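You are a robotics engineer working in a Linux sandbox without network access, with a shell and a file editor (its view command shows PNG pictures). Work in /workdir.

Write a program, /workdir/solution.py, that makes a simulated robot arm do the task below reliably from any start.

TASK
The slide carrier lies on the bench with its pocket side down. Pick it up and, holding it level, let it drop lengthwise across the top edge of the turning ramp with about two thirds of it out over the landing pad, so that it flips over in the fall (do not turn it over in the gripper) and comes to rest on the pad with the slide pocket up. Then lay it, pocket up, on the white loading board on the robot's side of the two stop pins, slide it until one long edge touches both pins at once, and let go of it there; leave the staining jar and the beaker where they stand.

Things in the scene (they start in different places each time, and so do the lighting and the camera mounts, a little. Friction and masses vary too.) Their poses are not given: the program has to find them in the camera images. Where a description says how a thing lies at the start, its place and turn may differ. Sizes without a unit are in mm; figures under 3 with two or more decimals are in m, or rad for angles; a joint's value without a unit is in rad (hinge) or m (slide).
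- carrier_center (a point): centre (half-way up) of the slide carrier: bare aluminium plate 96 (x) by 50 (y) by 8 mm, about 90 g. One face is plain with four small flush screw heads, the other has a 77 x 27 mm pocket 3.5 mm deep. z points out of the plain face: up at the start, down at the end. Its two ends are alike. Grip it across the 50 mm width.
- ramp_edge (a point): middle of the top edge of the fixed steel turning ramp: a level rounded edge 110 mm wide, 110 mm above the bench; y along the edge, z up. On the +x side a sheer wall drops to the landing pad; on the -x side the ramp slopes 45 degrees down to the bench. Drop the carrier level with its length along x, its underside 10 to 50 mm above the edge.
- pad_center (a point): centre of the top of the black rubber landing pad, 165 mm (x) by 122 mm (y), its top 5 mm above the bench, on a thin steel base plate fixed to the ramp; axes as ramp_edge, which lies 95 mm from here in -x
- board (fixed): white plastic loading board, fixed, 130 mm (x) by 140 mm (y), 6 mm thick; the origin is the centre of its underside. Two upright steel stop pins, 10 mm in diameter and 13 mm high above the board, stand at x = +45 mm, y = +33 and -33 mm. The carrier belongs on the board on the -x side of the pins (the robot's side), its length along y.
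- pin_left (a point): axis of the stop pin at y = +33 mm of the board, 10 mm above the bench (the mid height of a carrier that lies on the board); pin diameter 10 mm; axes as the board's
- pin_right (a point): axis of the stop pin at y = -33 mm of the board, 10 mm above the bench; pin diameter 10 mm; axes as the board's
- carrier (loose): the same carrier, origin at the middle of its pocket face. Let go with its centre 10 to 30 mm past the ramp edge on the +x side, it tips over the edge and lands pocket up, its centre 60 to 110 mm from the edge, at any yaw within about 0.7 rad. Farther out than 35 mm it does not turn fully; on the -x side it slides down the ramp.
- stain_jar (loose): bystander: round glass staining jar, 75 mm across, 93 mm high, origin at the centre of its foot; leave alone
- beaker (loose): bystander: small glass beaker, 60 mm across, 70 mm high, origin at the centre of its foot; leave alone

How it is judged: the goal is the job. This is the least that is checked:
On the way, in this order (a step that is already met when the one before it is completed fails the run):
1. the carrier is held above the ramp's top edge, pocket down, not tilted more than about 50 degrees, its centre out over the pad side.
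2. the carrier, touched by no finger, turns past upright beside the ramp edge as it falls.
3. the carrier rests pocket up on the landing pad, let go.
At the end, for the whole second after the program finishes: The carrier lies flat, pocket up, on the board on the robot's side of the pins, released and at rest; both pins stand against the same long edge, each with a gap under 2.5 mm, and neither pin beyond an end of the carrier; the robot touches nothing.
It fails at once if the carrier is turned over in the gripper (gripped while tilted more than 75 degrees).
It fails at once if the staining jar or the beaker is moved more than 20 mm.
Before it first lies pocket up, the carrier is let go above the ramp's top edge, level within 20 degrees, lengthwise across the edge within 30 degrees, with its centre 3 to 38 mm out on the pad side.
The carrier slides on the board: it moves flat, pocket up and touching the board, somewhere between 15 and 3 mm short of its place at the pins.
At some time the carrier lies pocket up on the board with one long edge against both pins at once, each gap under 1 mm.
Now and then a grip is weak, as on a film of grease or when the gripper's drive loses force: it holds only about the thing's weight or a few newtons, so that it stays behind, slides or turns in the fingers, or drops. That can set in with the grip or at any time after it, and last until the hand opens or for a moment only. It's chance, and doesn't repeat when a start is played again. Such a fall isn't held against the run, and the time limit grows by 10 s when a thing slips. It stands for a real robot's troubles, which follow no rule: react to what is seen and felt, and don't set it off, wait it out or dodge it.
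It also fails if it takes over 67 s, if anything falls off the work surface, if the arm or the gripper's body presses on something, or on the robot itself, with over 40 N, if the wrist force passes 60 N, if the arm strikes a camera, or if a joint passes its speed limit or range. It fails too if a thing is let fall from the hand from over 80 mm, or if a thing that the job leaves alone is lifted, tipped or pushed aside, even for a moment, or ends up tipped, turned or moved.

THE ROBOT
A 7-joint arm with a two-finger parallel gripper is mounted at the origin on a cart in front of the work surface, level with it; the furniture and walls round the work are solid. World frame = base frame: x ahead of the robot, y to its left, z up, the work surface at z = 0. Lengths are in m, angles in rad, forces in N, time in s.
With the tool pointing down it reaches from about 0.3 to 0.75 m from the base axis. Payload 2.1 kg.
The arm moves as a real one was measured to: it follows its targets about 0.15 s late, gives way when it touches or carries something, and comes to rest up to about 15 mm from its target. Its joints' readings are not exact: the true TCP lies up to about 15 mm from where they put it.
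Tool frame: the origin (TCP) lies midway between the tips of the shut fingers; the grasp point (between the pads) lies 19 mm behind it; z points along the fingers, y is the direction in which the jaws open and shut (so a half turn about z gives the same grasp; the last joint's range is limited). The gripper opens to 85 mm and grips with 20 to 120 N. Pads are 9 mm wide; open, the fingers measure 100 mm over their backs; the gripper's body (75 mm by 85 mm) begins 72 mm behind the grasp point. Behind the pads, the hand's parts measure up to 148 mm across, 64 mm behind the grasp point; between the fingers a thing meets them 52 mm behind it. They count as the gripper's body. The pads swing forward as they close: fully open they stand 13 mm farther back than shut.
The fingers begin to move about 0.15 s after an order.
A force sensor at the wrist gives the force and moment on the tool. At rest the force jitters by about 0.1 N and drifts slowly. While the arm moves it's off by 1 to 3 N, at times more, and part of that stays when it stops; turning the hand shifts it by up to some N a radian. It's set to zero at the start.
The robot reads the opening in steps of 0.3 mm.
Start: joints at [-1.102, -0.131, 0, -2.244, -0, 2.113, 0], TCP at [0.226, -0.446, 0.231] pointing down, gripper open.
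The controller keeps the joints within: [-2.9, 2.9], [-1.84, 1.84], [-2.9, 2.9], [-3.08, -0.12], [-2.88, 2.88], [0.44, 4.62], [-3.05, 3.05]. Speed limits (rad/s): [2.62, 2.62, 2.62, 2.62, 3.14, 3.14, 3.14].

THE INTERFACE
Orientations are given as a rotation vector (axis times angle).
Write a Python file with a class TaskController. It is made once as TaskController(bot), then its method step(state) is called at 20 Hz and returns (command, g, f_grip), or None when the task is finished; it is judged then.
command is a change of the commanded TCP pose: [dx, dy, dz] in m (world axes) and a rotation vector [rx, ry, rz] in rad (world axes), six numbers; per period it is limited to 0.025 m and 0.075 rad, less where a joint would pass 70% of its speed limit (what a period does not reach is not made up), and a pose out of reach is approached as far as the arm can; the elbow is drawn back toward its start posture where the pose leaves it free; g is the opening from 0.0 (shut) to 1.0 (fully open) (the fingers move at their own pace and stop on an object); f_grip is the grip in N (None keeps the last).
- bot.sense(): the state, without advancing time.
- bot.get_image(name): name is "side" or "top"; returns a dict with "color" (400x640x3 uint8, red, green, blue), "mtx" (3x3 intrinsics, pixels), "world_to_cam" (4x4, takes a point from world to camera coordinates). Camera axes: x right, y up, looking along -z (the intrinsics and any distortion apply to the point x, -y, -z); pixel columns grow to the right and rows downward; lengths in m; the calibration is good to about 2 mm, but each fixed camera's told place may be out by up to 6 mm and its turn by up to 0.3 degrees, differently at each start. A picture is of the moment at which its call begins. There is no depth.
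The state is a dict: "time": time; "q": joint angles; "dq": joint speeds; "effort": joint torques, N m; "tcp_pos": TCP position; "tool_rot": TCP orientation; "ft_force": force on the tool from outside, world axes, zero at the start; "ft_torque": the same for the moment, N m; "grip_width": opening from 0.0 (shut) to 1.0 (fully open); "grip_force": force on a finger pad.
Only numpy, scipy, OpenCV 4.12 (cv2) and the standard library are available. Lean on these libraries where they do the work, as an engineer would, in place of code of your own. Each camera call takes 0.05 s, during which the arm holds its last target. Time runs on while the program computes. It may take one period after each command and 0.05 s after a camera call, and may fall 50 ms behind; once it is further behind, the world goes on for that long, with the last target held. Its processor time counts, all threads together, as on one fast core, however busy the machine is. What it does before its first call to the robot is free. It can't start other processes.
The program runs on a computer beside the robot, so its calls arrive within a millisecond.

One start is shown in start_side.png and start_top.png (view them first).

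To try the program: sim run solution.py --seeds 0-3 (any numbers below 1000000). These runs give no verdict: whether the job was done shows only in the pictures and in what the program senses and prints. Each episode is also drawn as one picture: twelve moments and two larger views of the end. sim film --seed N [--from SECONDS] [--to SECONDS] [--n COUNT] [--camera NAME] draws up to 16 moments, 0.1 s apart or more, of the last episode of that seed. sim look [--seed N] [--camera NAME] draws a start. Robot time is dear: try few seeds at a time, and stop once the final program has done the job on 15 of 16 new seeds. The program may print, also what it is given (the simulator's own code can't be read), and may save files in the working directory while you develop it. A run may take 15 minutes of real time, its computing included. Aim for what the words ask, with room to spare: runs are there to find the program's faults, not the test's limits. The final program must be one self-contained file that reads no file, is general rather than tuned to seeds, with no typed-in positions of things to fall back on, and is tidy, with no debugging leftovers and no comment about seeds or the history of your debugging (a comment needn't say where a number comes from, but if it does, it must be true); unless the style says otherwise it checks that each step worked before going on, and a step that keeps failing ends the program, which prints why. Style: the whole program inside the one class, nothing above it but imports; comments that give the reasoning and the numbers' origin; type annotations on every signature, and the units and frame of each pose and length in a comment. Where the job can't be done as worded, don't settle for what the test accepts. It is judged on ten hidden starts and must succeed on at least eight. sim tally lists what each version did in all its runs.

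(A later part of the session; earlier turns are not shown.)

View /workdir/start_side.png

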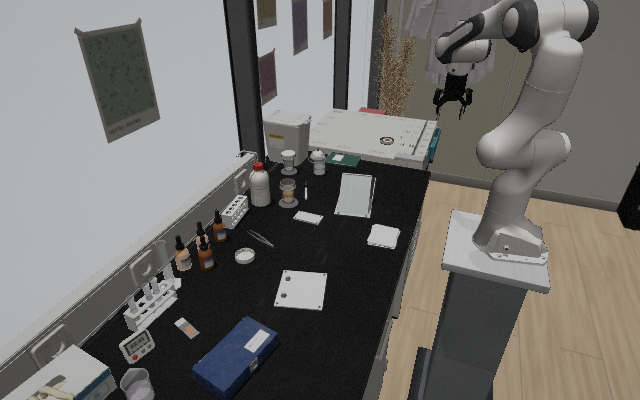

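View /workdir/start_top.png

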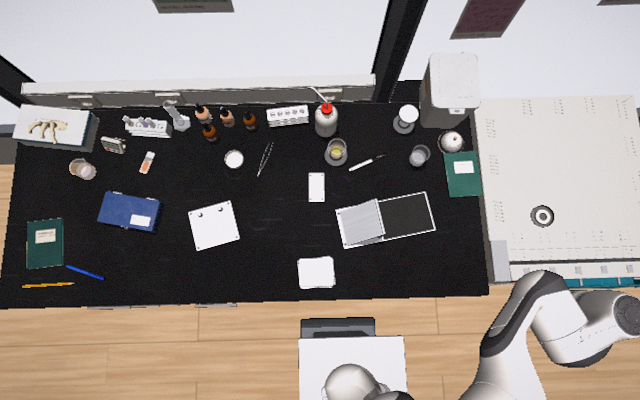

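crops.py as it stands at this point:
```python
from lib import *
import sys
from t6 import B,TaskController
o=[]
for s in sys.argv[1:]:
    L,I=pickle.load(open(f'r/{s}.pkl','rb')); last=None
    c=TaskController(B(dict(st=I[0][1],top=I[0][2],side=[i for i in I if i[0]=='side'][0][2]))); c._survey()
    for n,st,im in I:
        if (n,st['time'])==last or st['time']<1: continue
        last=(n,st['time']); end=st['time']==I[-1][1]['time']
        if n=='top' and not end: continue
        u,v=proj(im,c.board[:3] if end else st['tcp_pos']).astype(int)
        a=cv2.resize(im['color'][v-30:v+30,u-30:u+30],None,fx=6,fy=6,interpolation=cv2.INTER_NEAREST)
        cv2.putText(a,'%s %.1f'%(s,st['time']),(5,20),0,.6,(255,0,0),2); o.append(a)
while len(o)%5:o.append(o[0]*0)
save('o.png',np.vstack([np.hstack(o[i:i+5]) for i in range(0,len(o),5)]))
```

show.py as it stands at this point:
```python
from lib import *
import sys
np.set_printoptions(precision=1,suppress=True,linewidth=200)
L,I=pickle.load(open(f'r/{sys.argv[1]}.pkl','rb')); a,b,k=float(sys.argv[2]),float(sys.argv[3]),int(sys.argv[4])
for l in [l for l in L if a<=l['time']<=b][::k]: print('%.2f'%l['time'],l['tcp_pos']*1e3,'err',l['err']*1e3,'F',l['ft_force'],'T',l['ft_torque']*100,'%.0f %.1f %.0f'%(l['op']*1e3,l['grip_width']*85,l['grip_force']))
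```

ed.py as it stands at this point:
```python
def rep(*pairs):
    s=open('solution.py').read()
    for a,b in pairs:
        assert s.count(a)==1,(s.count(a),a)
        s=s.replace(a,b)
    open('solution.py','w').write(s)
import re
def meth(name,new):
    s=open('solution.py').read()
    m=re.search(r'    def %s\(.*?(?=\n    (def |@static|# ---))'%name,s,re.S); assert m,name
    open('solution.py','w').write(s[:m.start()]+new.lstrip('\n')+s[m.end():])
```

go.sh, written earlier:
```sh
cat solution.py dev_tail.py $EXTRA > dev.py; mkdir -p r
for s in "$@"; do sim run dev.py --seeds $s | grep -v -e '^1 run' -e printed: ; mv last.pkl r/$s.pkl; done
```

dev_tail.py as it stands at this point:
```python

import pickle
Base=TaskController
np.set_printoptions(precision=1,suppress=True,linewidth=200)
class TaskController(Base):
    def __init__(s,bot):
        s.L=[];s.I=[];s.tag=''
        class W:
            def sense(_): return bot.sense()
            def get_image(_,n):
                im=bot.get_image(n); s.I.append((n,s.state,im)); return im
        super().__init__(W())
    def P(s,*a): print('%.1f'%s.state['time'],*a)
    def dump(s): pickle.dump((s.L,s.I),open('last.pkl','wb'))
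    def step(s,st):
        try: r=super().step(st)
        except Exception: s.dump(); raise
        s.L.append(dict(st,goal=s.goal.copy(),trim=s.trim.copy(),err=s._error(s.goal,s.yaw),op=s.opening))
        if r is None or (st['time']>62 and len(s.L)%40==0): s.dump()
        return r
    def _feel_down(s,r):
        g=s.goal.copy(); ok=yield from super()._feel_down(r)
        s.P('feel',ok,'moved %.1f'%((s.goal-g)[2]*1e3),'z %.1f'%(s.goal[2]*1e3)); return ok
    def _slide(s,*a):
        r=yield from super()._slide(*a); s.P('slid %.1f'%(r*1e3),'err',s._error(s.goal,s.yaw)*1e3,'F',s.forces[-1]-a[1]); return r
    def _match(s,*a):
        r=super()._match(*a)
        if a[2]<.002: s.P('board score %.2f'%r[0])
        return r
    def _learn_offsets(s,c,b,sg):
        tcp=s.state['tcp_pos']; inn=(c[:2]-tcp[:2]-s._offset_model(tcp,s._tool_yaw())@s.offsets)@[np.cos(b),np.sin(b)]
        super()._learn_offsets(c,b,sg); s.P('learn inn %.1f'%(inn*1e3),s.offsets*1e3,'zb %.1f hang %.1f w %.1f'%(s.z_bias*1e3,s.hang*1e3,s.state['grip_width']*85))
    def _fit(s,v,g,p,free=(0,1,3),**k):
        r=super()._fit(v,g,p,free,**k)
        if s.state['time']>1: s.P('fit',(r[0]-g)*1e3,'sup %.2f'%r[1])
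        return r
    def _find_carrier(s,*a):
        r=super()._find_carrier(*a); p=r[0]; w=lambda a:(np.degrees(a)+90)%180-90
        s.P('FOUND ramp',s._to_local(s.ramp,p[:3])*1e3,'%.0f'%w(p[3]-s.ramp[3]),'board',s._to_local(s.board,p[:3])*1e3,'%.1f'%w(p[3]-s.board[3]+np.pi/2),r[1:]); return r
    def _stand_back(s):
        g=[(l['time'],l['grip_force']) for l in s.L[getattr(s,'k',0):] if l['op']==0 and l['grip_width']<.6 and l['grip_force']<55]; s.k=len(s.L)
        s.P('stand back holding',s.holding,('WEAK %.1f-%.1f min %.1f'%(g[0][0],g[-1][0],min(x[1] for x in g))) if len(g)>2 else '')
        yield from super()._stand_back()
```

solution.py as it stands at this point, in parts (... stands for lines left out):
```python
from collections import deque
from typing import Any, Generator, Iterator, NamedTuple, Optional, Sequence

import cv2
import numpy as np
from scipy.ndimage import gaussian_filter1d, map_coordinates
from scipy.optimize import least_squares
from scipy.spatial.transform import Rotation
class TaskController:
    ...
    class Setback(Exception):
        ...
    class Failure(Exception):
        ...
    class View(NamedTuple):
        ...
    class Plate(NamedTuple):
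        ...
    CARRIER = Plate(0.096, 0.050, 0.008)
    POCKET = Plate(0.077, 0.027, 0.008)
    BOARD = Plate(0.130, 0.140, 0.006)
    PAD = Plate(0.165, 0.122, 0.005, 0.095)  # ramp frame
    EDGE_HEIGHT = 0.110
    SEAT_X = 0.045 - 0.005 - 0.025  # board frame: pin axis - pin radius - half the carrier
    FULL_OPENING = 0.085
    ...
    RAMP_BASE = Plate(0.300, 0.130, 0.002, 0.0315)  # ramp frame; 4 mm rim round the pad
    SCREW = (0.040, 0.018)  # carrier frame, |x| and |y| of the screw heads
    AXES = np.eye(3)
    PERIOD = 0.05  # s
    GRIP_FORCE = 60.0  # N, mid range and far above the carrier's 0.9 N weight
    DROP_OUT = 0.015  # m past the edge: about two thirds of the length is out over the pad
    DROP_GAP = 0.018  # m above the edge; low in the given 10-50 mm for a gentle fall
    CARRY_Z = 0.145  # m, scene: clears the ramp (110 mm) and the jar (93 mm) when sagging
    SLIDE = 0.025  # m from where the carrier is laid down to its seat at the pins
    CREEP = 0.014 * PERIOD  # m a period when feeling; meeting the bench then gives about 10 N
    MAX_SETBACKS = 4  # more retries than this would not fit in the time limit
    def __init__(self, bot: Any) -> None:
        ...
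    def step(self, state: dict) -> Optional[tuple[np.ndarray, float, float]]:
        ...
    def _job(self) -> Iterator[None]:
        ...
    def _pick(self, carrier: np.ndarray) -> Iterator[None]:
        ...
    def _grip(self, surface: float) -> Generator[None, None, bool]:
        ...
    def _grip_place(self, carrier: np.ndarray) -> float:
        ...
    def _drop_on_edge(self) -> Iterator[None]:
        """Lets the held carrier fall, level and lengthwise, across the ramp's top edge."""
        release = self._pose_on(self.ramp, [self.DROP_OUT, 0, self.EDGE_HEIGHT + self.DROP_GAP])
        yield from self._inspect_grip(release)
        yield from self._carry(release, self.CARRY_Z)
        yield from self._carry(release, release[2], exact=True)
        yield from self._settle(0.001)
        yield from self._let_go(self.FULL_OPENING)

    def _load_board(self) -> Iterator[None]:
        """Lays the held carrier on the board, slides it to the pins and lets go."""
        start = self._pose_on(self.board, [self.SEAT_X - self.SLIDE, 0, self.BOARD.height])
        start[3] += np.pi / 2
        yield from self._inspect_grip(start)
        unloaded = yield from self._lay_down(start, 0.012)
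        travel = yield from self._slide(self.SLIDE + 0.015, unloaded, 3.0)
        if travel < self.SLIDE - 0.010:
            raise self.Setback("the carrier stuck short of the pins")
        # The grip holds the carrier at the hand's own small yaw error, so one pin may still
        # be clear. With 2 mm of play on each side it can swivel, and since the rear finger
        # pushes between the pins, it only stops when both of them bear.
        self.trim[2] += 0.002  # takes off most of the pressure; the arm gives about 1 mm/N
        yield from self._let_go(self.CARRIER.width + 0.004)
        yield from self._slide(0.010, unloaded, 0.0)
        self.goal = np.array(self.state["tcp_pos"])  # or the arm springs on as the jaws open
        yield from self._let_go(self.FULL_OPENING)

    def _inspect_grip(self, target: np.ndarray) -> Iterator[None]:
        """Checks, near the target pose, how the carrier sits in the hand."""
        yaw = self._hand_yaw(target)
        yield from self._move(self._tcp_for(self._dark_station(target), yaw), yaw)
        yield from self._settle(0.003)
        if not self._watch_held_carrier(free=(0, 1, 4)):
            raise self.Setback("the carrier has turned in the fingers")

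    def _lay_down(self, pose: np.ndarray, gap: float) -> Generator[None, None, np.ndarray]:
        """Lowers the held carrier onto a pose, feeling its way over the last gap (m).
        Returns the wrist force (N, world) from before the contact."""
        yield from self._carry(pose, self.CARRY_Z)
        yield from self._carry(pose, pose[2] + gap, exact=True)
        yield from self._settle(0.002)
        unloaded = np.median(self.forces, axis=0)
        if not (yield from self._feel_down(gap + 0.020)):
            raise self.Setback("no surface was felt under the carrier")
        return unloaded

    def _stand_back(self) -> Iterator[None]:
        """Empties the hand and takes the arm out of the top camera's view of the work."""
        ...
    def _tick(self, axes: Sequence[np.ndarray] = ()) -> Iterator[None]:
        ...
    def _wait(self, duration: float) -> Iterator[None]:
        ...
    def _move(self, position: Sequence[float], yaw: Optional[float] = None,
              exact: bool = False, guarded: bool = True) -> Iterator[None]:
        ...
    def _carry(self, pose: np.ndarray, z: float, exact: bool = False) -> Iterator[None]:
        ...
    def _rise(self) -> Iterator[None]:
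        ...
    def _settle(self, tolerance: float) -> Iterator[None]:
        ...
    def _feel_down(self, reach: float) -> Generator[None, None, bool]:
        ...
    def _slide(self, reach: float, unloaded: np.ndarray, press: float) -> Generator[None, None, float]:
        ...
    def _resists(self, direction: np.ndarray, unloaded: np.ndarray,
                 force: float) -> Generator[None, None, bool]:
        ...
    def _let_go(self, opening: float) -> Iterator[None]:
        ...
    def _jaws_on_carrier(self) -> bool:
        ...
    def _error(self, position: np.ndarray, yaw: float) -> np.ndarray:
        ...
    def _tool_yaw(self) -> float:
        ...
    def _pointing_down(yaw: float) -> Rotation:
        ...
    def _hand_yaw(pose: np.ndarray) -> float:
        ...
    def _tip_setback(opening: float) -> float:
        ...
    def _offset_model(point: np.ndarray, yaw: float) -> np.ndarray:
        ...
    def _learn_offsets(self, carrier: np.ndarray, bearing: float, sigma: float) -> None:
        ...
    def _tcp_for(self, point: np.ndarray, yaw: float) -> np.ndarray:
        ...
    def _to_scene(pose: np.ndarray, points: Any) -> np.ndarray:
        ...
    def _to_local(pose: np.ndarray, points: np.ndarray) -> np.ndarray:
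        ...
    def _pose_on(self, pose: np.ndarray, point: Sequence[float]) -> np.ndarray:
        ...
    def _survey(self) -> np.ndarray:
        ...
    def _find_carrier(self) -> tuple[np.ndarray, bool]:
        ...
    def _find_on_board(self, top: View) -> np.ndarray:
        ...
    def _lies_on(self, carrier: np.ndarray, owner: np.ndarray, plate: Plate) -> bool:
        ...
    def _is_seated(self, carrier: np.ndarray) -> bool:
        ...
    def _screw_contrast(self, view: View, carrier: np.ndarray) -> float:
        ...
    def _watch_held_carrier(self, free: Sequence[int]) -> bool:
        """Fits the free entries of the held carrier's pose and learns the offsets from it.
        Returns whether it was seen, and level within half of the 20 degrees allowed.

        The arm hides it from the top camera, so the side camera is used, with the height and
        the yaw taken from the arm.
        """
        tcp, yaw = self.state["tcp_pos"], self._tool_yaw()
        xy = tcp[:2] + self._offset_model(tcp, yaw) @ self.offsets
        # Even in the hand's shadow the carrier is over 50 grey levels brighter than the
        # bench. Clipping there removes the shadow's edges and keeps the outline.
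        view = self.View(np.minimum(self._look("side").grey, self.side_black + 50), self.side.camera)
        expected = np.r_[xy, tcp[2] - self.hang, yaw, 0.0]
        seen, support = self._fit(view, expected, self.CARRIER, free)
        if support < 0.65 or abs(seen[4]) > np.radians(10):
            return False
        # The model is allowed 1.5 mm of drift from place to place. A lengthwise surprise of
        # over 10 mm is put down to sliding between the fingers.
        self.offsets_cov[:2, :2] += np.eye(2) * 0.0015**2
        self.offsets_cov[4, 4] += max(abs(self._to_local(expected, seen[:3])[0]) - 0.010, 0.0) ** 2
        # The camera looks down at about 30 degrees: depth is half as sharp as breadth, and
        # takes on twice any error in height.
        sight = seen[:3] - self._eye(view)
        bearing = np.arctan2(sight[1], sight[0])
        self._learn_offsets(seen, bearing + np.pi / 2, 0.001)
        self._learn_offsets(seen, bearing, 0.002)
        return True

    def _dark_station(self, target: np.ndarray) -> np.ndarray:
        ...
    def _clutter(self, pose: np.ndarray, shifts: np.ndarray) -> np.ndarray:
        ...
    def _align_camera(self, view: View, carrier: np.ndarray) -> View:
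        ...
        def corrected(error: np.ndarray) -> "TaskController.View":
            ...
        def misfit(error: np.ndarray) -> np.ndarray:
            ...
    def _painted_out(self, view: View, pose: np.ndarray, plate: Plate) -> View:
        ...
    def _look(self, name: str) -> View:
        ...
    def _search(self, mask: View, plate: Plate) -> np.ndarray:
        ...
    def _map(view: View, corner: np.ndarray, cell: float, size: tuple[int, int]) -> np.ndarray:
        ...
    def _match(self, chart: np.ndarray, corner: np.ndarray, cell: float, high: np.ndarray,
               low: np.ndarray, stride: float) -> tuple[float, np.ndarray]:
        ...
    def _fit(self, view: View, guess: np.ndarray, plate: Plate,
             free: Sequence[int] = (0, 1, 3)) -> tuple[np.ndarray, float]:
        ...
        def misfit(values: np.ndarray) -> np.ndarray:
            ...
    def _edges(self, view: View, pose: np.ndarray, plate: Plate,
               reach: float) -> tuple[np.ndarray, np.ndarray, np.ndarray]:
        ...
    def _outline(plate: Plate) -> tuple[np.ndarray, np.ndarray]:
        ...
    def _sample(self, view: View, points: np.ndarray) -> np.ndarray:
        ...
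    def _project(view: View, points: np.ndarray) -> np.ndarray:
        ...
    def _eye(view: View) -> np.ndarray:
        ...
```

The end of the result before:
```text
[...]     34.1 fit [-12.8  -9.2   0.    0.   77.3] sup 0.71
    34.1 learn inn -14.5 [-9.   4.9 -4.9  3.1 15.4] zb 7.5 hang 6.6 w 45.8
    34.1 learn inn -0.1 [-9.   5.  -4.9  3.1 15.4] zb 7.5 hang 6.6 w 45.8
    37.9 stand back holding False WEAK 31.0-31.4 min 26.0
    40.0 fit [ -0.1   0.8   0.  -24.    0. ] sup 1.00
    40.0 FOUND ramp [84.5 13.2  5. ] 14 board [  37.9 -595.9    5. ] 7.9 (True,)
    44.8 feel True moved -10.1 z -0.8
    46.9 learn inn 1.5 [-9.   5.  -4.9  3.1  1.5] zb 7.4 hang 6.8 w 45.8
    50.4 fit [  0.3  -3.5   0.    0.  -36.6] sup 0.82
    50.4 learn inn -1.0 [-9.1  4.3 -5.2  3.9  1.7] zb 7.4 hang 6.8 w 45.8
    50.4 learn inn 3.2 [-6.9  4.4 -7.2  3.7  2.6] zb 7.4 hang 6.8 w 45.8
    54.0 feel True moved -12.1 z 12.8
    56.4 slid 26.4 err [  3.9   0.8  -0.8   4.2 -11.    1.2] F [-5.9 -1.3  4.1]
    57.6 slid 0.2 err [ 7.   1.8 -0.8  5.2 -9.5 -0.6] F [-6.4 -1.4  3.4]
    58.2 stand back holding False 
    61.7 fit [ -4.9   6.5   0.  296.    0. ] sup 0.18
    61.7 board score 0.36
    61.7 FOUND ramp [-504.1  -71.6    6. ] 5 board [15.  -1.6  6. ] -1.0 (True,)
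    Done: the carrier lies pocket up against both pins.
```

```bash
cd /workdir; python3 crops.py 16 17 15; python3 show.py 16 8.8 10.3 1
```

View /workdir/o.png

```text
8.80 [510.5 180.    3. ] err [ 1.4  0.3  0.4  0.6 -2.4  1.5] F [ 1.7  1.  -0.1] T [12.5 -4.9  0.3] 58 58.1 0
8.85 [510.6 179.9   3.3] err [ 1.3  0.4  0.2  0.7 -2.1  1.4] F [ 1.7  1.1 -0.2] T [12.5 -4.6  0.6] 0 58.1 0
8.90 [510.7 179.9   3.5] err [ 1.1  0.4 -0.   0.8 -1.8  1. ] F [ 1.6  0.4 -0.1] T [ 9.2 -4.9  0.8] 0 58.1 0
8.95 [510.9 179.9   3.7] err [ 1.   0.4 -0.2  0.8 -1.4  0.9] F [ 1.7  1.  -0. ] T [10.8 -5.1  0.6] 0 58.1 0
9.00 [510.9 179.9   3.8] err [ 1.   0.4 -0.3  0.9 -1.2  0.6] F [ 1.7  1.2 -0.1] T [11.2 -4.5  1.1] 0 58.1 0
9.05 [510.9 180.    3.9] err [ 1.   0.3 -0.4  0.7 -1.1  0.5] F [1.8 1.3 0.3] T [18.9 -5.9  0.5] 0 52.2 0
9.10 [511.3 180.    5. ] err [ 0.6  0.3 -1.5  0.7 -0.2  0.6] F [ 2.2  2.1 -0. ] T [  9.8 -12.1   0.9] 0 46.1 66
9.15 [511.3 179.9   6.2] err [ 0.5  0.4 -2.8  1.1  0.   0.6] F [1.8 1.  0.1] T [ 7.7 -7.   1. ] 0 46.1 65
9.20 [511.  179.6   6.2] err [ 0.9  0.7 -2.8  1.5 -0.7  0.6] F [ 1.6  0.8 -1. ] T [ 8.1 -8.4  1.6] 0 46.1 65
9.25 [510.3 179.3   5.7] err [ 1.6  1.  -2.3  2.1 -1.9  0.5] F [ 1.2  0.3 -1.9] T [ 8.  -5.1  0.4] 0 46.1 65
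9.30 [509.6 179.    5.3] err [ 2.3  1.3 -1.8  2.6 -3.1  0.4] F [ 1.3  0.8 -0.8] T [ 8.2 -7.1  1.4] 0 46.1 65
9.35 [509.3 178.8   5.1] err [ 2.6  1.5 -0.8  2.9 -3.7  0.4] F [ 1.3  0.8 -0.6] T [ 9.1 -7.1  0.8] 0 48.5 19
9.50 [509.1 178.8   5. ] err [ 2.8  1.5  1.7  3.1 -3.9  0.5] F [ 1.5  0.7 -0.6] T [ 7.2 -8.1 -0. ] 0 48.5 19
9.55 [509.1 178.8   5. ] err [ 2.8  1.5  5.8  3.2 -3.9  0.4] F [ 1.7  0.8 -0.7] T [ 7.2 -8.1  0.4] 0 48.5 19
9.60 [509.1 178.8   5. ] err [ 2.8  1.5 11.2  3.2 -3.9  0.5] F [ 1.6  0.8 -0.7] T [ 8.6 -8.2  1.1] 0 48.5 19
9.65 [509.3 178.8   5.2] err [ 2.6  1.5 17.9  3.  -3.6  0.5] F [ 1.3  0.8 -1.4] T [ 6.3 -1.6  0.6] 0 48.5 19
9.70 [509.7 179.    6.2] err [ 2.2  1.3 24.9  2.4 -2.4  0.5] F [ 0.6  1.  -1.5] T [ 8.6 -4.2  0.4] 0 48.5 19
9.75 [510.2 179.1   8.4] err [ 1.7  1.2 31.7  2.  -1.2  0.5] F [ 1.1  0.5 -2.4] T [ 7.7 -4.1  1.6] 0 48.5 19
9.80 [510.8 179.2  12.4] err [ 1.1  1.1 37.6  1.9 -0.   0.6] F [ 1.9  0.6 -2.7] T [ 7.6 -3.   1.1] 0 45.8 68
9.85 [511.6 179.3  18.3] err [ 0.3  1.  42.1  2.   1.2  0.7] F [ 2.6 -0.1 -3. ] T [ 7.2 -3.4  1.1] 0 45.8 68
9.90 [512.6 179.4  26.3] err [-0.7  0.9 45.   2.2  2.6  0.9] F [ 2.7 -0.2 -2. ] T [ 8.1 -3.8  0.8] 0 45.8 68
9.95 [513.6 179.5  36. ] err [-1.7  0.8 46.2  2.7  4.1  1. ] F [ 2.6  2.4 -1.7] T [ 7.9 -5.   1.1] 0 45.8 68
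10.00 [514.4 179.6  47.1] err [-2.6  0.7 46.   3.2  5.6  1.2] F [ 1.4  1.6 -2.3] T [ 8.1 -5.4  1.2] 0 45.8 68
10.05 [515.  179.6  59. ] err [-3.1  0.7 44.6  3.9  6.9  1.3] F [ 2.9 -0.2 -3.1] T [ 7.6 -5.8  0.4] 0 45.8 68
10.10 [515.2 179.5  71.3] err [-3.3  0.8 42.1  4.7  7.9  1.5] F [ 2.6  0.1 -2.2] T [ 7.9 -4.5  1. ] 0 45.8 68
10.15 [515.1 179.3  83.6] err [-3.2  1.  38.8  5.6  8.8  1.7] F [ 2.9  2.2 -1.3] T [ 7.3 -5.3  0.6] 0 45.8 68
10.20 [514.7 179.   95.6] err [-2.8  1.3 34.9  6.4  9.3  1.8] F [ 1.2  1.3 -1.7] T [ 7.5 -4.3  0.4] 0 45.8 68
10.25 [514.2 178.7 107. ] err [-2.3  1.6 30.4  7.3  9.7  1.9] F [ 1.4 -0.4 -2.7] T [ 7.1 -3.7  2.1] 0 45.8 68
10.30 [513.5 178.4 117.4] err [-1.6  1.9 25.4  8.1  9.9  2.1] F [ 1.1 -0.1 -0.3] T [ 7.  -3.9  1.6] 0 45.8 68
```

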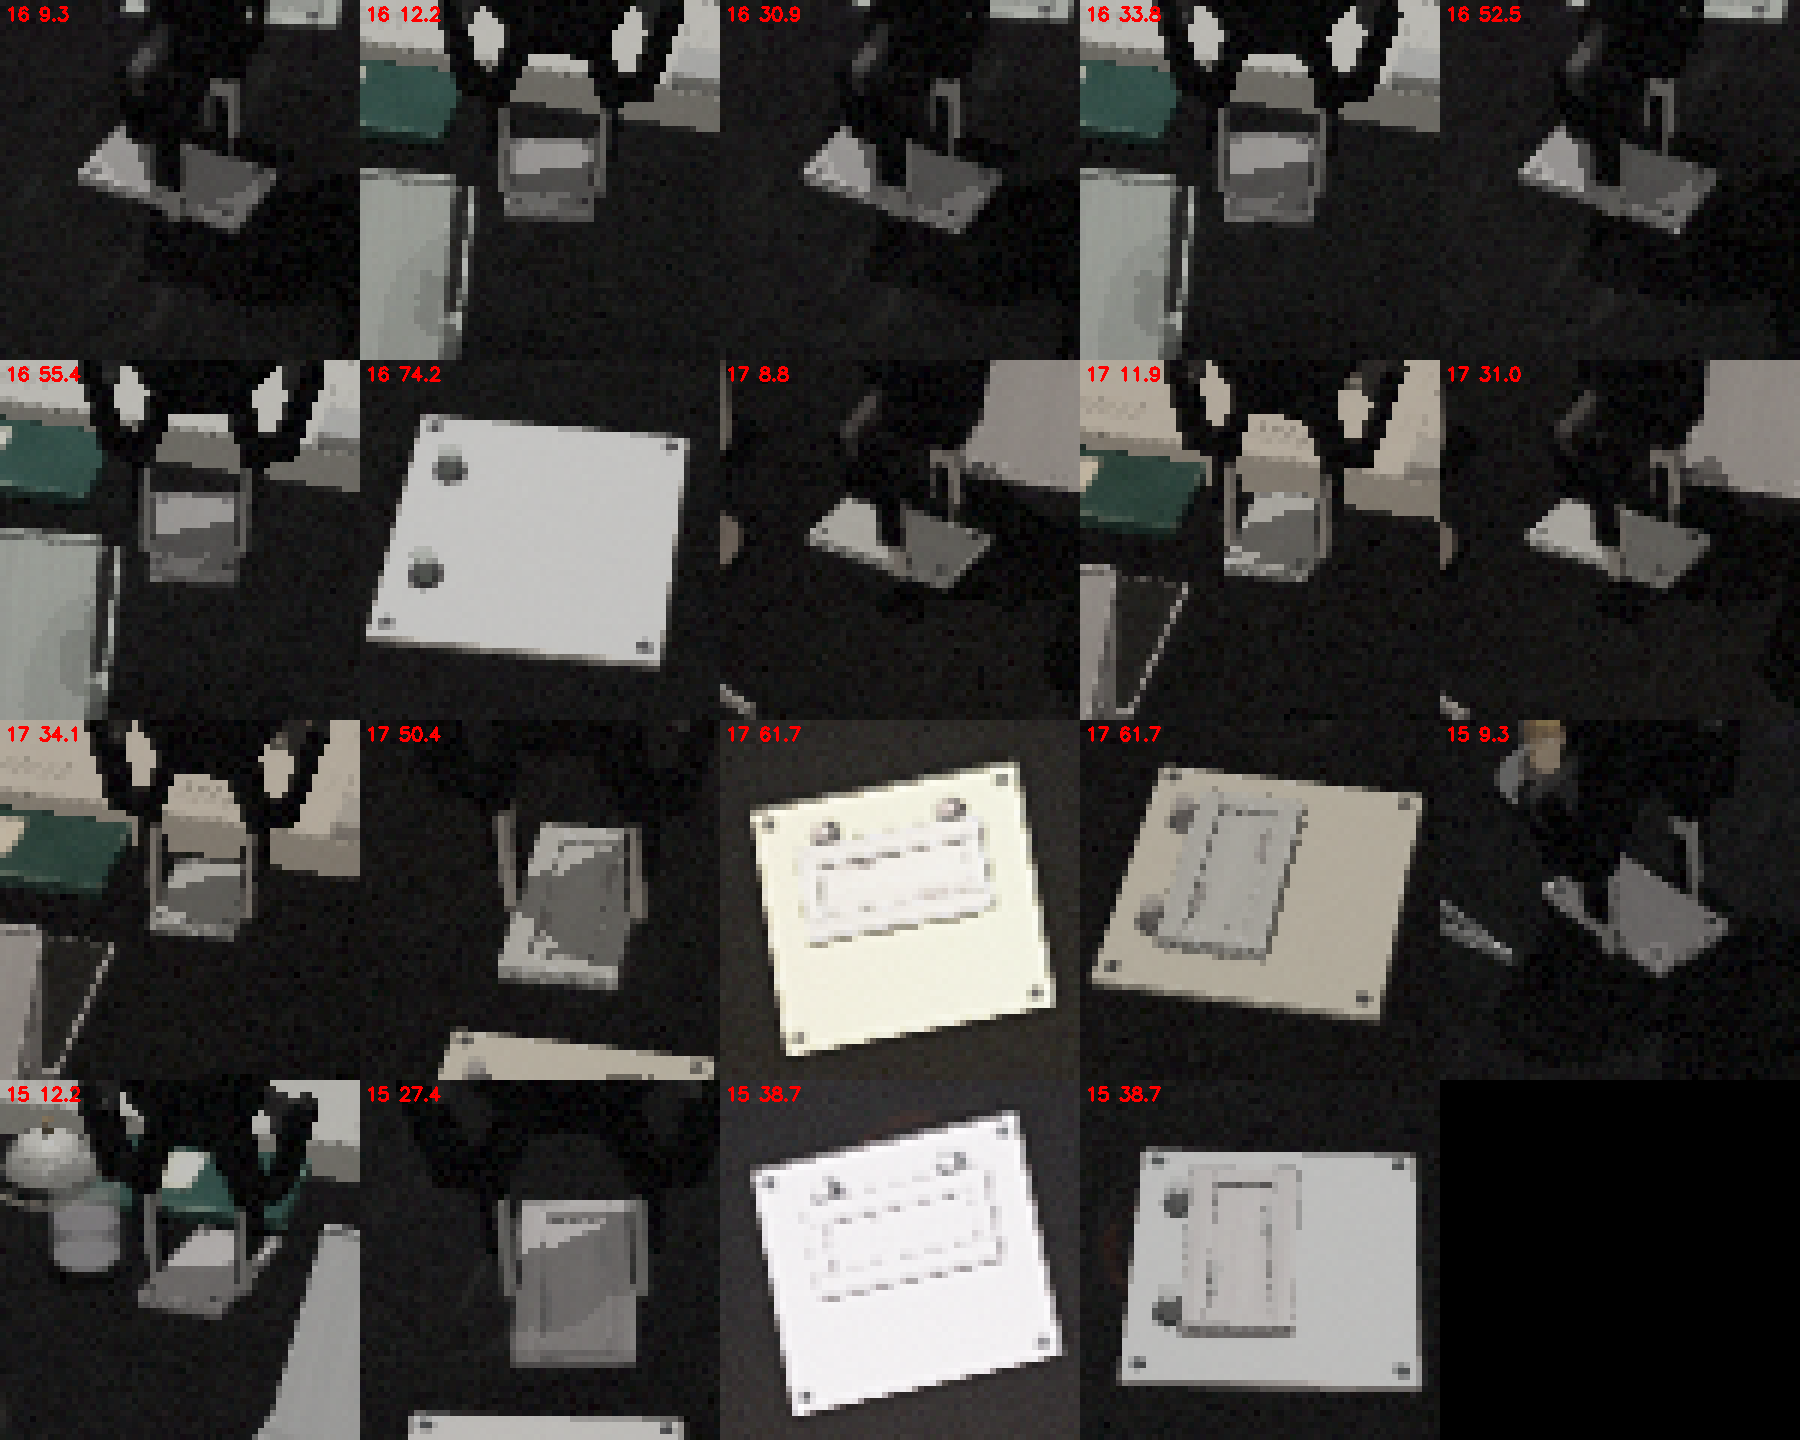

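```bash
cd /workdir; python3 - <<'E'
from ed import *
meth('_inspect_grip','''
    def _inspect_grip(self, target: np.ndarray) -> Iterator[None]:
        """Checks, near the target pose, how the carrier sits in the hand."""
        # Seen end on, the fingers run along the carrier's long edges and are taken for them.
        # So it is shown at a slant, and once more at a wider one before the grip is doubted.
        yaw = self._hand_yaw(target)
        sight = target[:3] - self._eye(self.side)
        slant = (yaw - np.arctan2(sight[1], sight[0]) + np.pi / 2) % np.pi - np.pi / 2
        for wanted in (-0.5, -0.7):  # rad
            shown = np.r_[target[:3], yaw + wanted - slant, 0.0]
            yield from self._move(self._tcp_for(self._dark_station(shown), shown[3]), shown[3])
            yield from self._settle(0.003)
            if self._watch_held_carrier(free=(0, 1, 4)):
                return
        raise self.Setback("the carrier has turned in the fingers")
''')
rep(("""        seen, support = self._fit(view, expected, self.CARRIER, free)
        if support < 0.65 or""","""        # It may be farther from there than one fit reaches, more so lengthwise after a slip.
        guesses = ([0, 0, 0], [0.02, 0, 0], [-0.02, 0, 0], [0, 0.01, 0], [0, -0.01, 0])  # m
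        fits = [self._fit(view, self._pose_on(expected, guess), self.CARRIER, free) for guess in guesses]
        seen, support = max(fits, key=itemgetter(1))
        if support < 0.6 or"""),
("from typing","from operator import itemgetter\nfrom typing"))
s=open('dev_tail.py').read()
s=s.replace("        if s.state['time']>1: s.P('fit',(r[0]-g)*1e3,'sup %.2f'%r[1])\n","        s.F=getattr(s,'F',[])+[(r[1],np.degrees(r[0][4]))]\n")
s=s.replace("; s.P('learn inn %.1f'%(inn*1e3),s.offsets*1e3,'zb %.1f hang %.1f w %.1f'%(s.z_bias*1e3,s.hang*1e3,s.state['grip_width']*85))","; s.N=getattr(s,'N',[])+[inn*1e3]")
s+='''    def _watch_held_carrier(s,free):
        s.F=[];s.N=[]; r=super()._watch_held_carrier(free); s.P('watch',r,'sup %.2f pitch %.1f'%max(s.F),'inn',np.array(s.N),s.offsets*1e3,'q7 %.2f'%s.state['q'][6]); return r
'''
s=s.replace("s.P('stand back holding'","(s.holding or len(g)>2) and s.P('stand back holding'")
open('dev_tail.py','w').write(s)
E
bash go.sh 16 17 18 19 20 21 | grep -v -e drawn -e 'feel True'
```

```text
seed 16: ran (42.17 s, 0.67 s of it while the program computed)
  peaks (forces smoothed over 0.04 s; joint_speed as a share of its limit): {'wrist_N': 15.3, 'joint_speed': 0.41}
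    9.0 watch True sup 0.85 pitch 0.0 inn [-3.5 -1.8] [-1.2 -2.2 -1.  -1.9  2. ] q7 0.53
    12.4 watch True sup 0.88 pitch -1.2 inn [-11.9   2.3] [-7.1 -2.2 -3.9 -0.5 11.3] q7 1.65
    18.3 FOUND ramp [77.9 15.1  5. ] 12 board [  -8.8 -605.2    5. ] 12.1 (True,)
    29.0 watch True sup 0.90 pitch 3.9 inn [-4.  -3.4] [-9.4 -4.4 -3.   3.1  2.9] q7 2.51
    35.0 slid 26.0 err [  4.8   1.2  -0.8   4.6 -10.9   1. ] F [-6.  -1.1  3.8]
    36.2 slid 0.3 err [ 7.   1.9 -1.1  4.5 -9.6 -0.8] F [-6.4 -1.4  3.6]
    40.4 board score 0.39
    40.4 FOUND ramp [-524.1   38.4    6. ] 1 board [14.7 -3.2  6. ] 0.8 (True,)
    Done: the carrier lies pocket up against both pins.
seed 17: ran (41.88 s, 0.93 s of it while the program computed)
  peaks (forces smoothed over 0.04 s; joint_speed as a share of its limit): {'wrist_N': 9.88, 'joint_speed': 0.36}
    9.1 watch True sup 0.87 pitch 0.0 inn [ 1.8 -4.2] [-0.3  2.9  0.9  2.5  2.5] q7 0.33
    12.5 watch True sup 0.88 pitch 0.0 inn [-19.9  -0.1] [-8.2  4.6 -5.6  3.5 20.4] q7 1.63
    18.5 FOUND ramp [73.8 -3.6  5. ] -3 board [  22.3 -583.4    5. ] -9.0 (True,)
    28.8 watch True sup 0.88 pitch -1.7 inn [-1.6  1.9] [-6.9  3.6 -7.1  4.6  1.1] q7 2.46
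    34.9 slid 26.0 err [  3.7   0.8  -0.8   4.3 -11.1   1.1] F [-6.1 -1.2  4. ]
    36.0 slid 0.2 err [ 5.5  1.5 -0.7  5.4 -9.6 -1. ] F [-6.  -0.9  2.6]
    40.1 board score 0.35
    40.1 FOUND ramp [-503.1  -71.6    6. ] 5 board [14.8 -2.6  6. ] -1.0 (True,)
    Done: the carrier lies pocket up against both pins.
seed 18: ran (40.88 s, 0.88 s of it while the program computed)
  peaks (forces smoothed over 0.04 s; joint_speed as a share of its limit): {'wrist_N': 12.02, 'joint_speed': 0.4}
    8.8 watch True sup 0.81 pitch 0.0 inn [ 0.9 -3.8] [-0.2  1.8  1.   1.1  1.6] q7 0.77
    11.9 watch True sup 0.88 pitch -1.4 inn [-11.2  -4.3] [-4.1  6.5 -3.8  3.1 10.3] q7 1.84
    16.7 FOUND ramp [81.5 14.3  5. ] 11 board [-125.5 -595.6    5. ] 1.1 (True,)
    27.7 watch True sup 0.88 pitch 2.4 inn [-2.3  1.1] [-3.1  5.4 -5.3  4.8  3.1] q7 2.45
    33.6 slid 24.9 err [  5.1   1.3  -0.8   5.  -10.7  -0.6] F [-5.9 -1.9  4.5]
    34.8 slid 0.2 err [  7.6   2.2  -1.1   5.2 -10.2   0.5] F [-5.8 -2.1  3.7]
    35.4 stand back holding False WEAK 24.2-24.5 min 12.3
    39.0 board score 0.46
    39.0 FOUND ramp [-525.2   45.1    6. ] 10 board [14.4 -4.4  6. ] -0.1 (True,)
    Done: the carrier lies pocket up against both pins.
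seed 19: ran (41.23 s, 0.88 s of it while the program computed)
  peaks (forces smoothed over 0.04 s; joint_speed as a share of its limit): {'wrist_N': 11.12, 'joint_speed': 0.39}
    9.0 watch True sup 0.84 pitch 0.0 inn [ 3.2 -5. ] [0.3 3.5 2.  2.2 1.3] q7 0.77
    12.0 watch True sup 0.82 pitch -0.2 inn [-9.   0.8] [-4.2  5.2 -0.4  4.   9.1] q7 1.68
    17.8 FOUND ramp [ 74.7 -11.6   5. ] -9 board [  22.2 -609.3    5. ] -12.9 (True,)
    28.0 watch True sup 0.85 pitch -1.6 inn [-3.9  7.2] [ 1.   3.1 -5.8  6.8  3.4] q7 2.52
    34.0 slid 25.2 err [  5.8   0.6  -0.8   3.2 -11.1   4. ] F [-6.2 -0.3  3.8]
    35.1 slid 0.3 err [ 8.1  1.3 -0.9  4.4 -8.8 -3.3] F [-6.8 -0.4  3.2]
    39.4 board score 0.38
    39.4 FOUND ramp [-529.9  -63.1    6. ] 4 board [14.8 -2.5  6. ] 0.2 (True,)
    Done: the carrier lies pocket up against both pins.
seed 20: ran (63.78 s, 0.82 s of it while the program computed)
  peaks (forces smoothed over 0.04 s; joint_speed as a share of its limit): {'wrist_N': 14.48, 'joint_speed': 0.42}
    8.7 watch True sup 0.84 pitch 0.0 inn [-2.2 -0.4] [-0.4 -1.9 -0.4 -1.7  2.5] q7 0.31
    12.5 watch True sup 0.90 pitch -3.3 inn [-12.5   3.3] [-4.9 -3.1 -3.2 -1.1 12.1] q7 1.88
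    18.4 FOUND ramp [78.   6.7  5. ] 2 board [ -36.9 -670.9    5. ] 17.7 (True,)
    28.7 watch True sup 0.93 pitch -0.1 inn [-6.1 -9.8] [-11.2  -8.4   0.8   5.4  -0.2] q7 2.54
    34.3 slid 25.3 err [  6.6  -0.   -0.8   2.6 -10.9   1.8] F [-6.3 -0.4  4.2]
    40.1 board score 0.34
    40.1 FOUND ramp [-549.3  232.     6. ] -15 board [14.8 -6.4  6. ] 0.1 (True,)
    Retrying at 40.1 s: the pins were not felt
    50.3 watch True sup 0.87 pitch -0.8 inn [ 2.2 -1.3] [-9.9 -7.4  0.4  5.   3.8] q7 2.45
    56.4 slid 26.5 err [ 2.6  1.7 -0.5 11.4 -7.3 -3. ] F [-6.2  0.8  3.9]
    57.5 slid 0.1 err [ 5.2  2.1 -0.2  9.5 -9.1 -2.7] F [-6.2  0.5  2.6]
    62.0 board score 0.40
    62.0 FOUND ramp [-551.2  232.6    6. ] -15 board [14.9 -4.4  6. ] 0.1 (True,)
    Done: the carrier lies pocket up against both pins.
seed 21: ran (40.13 s, 0.83 s of it while the program computed)
  peaks (forces smoothed over 0.04 s; joint_speed as a share of its limit): {'wrist_N': 10.69, 'joint_speed': 0.34}
    9.0 watch True sup 0.84 pitch 0.0 inn [ 3.8 -3.3] [0.8 3.4 2.2 2.2 1.6] q7 0.82
    12.2 watch True sup 0.85 pitch -1.7 inn [-6.1  2.7] [-3.1  3.3  1.7  3.6  6.9] q7 1.73
    16.9 FOUND ramp [79.4 11.2  5. ] 9 board [ -50.3 -589.9    5. ] -15.8 (True,)
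    26.8 watch True sup 0.87 pitch -2.3 inn [-1.8  3.2] [-0.9  2.3 -0.6  4.9  2. ] q7 2.55
    33.0 slid 25.5 err [  5.8   1.2  -0.8   4.3 -10.6   2.8] F [-6.  -1.4  4.2]
    34.1 slid 0.2 err [ 8.2  2.2 -0.9  5.3 -9.5 -1.1] F [-6.6 -0.9  3.2]
    38.3 board score 0.42
    38.3 FOUND ramp [-480.4 -176.4    6. ] 25 board [14.7 -3.   6. ] 0.2 (True,)
    Done: the carrier lies pocket up against both pins.
```

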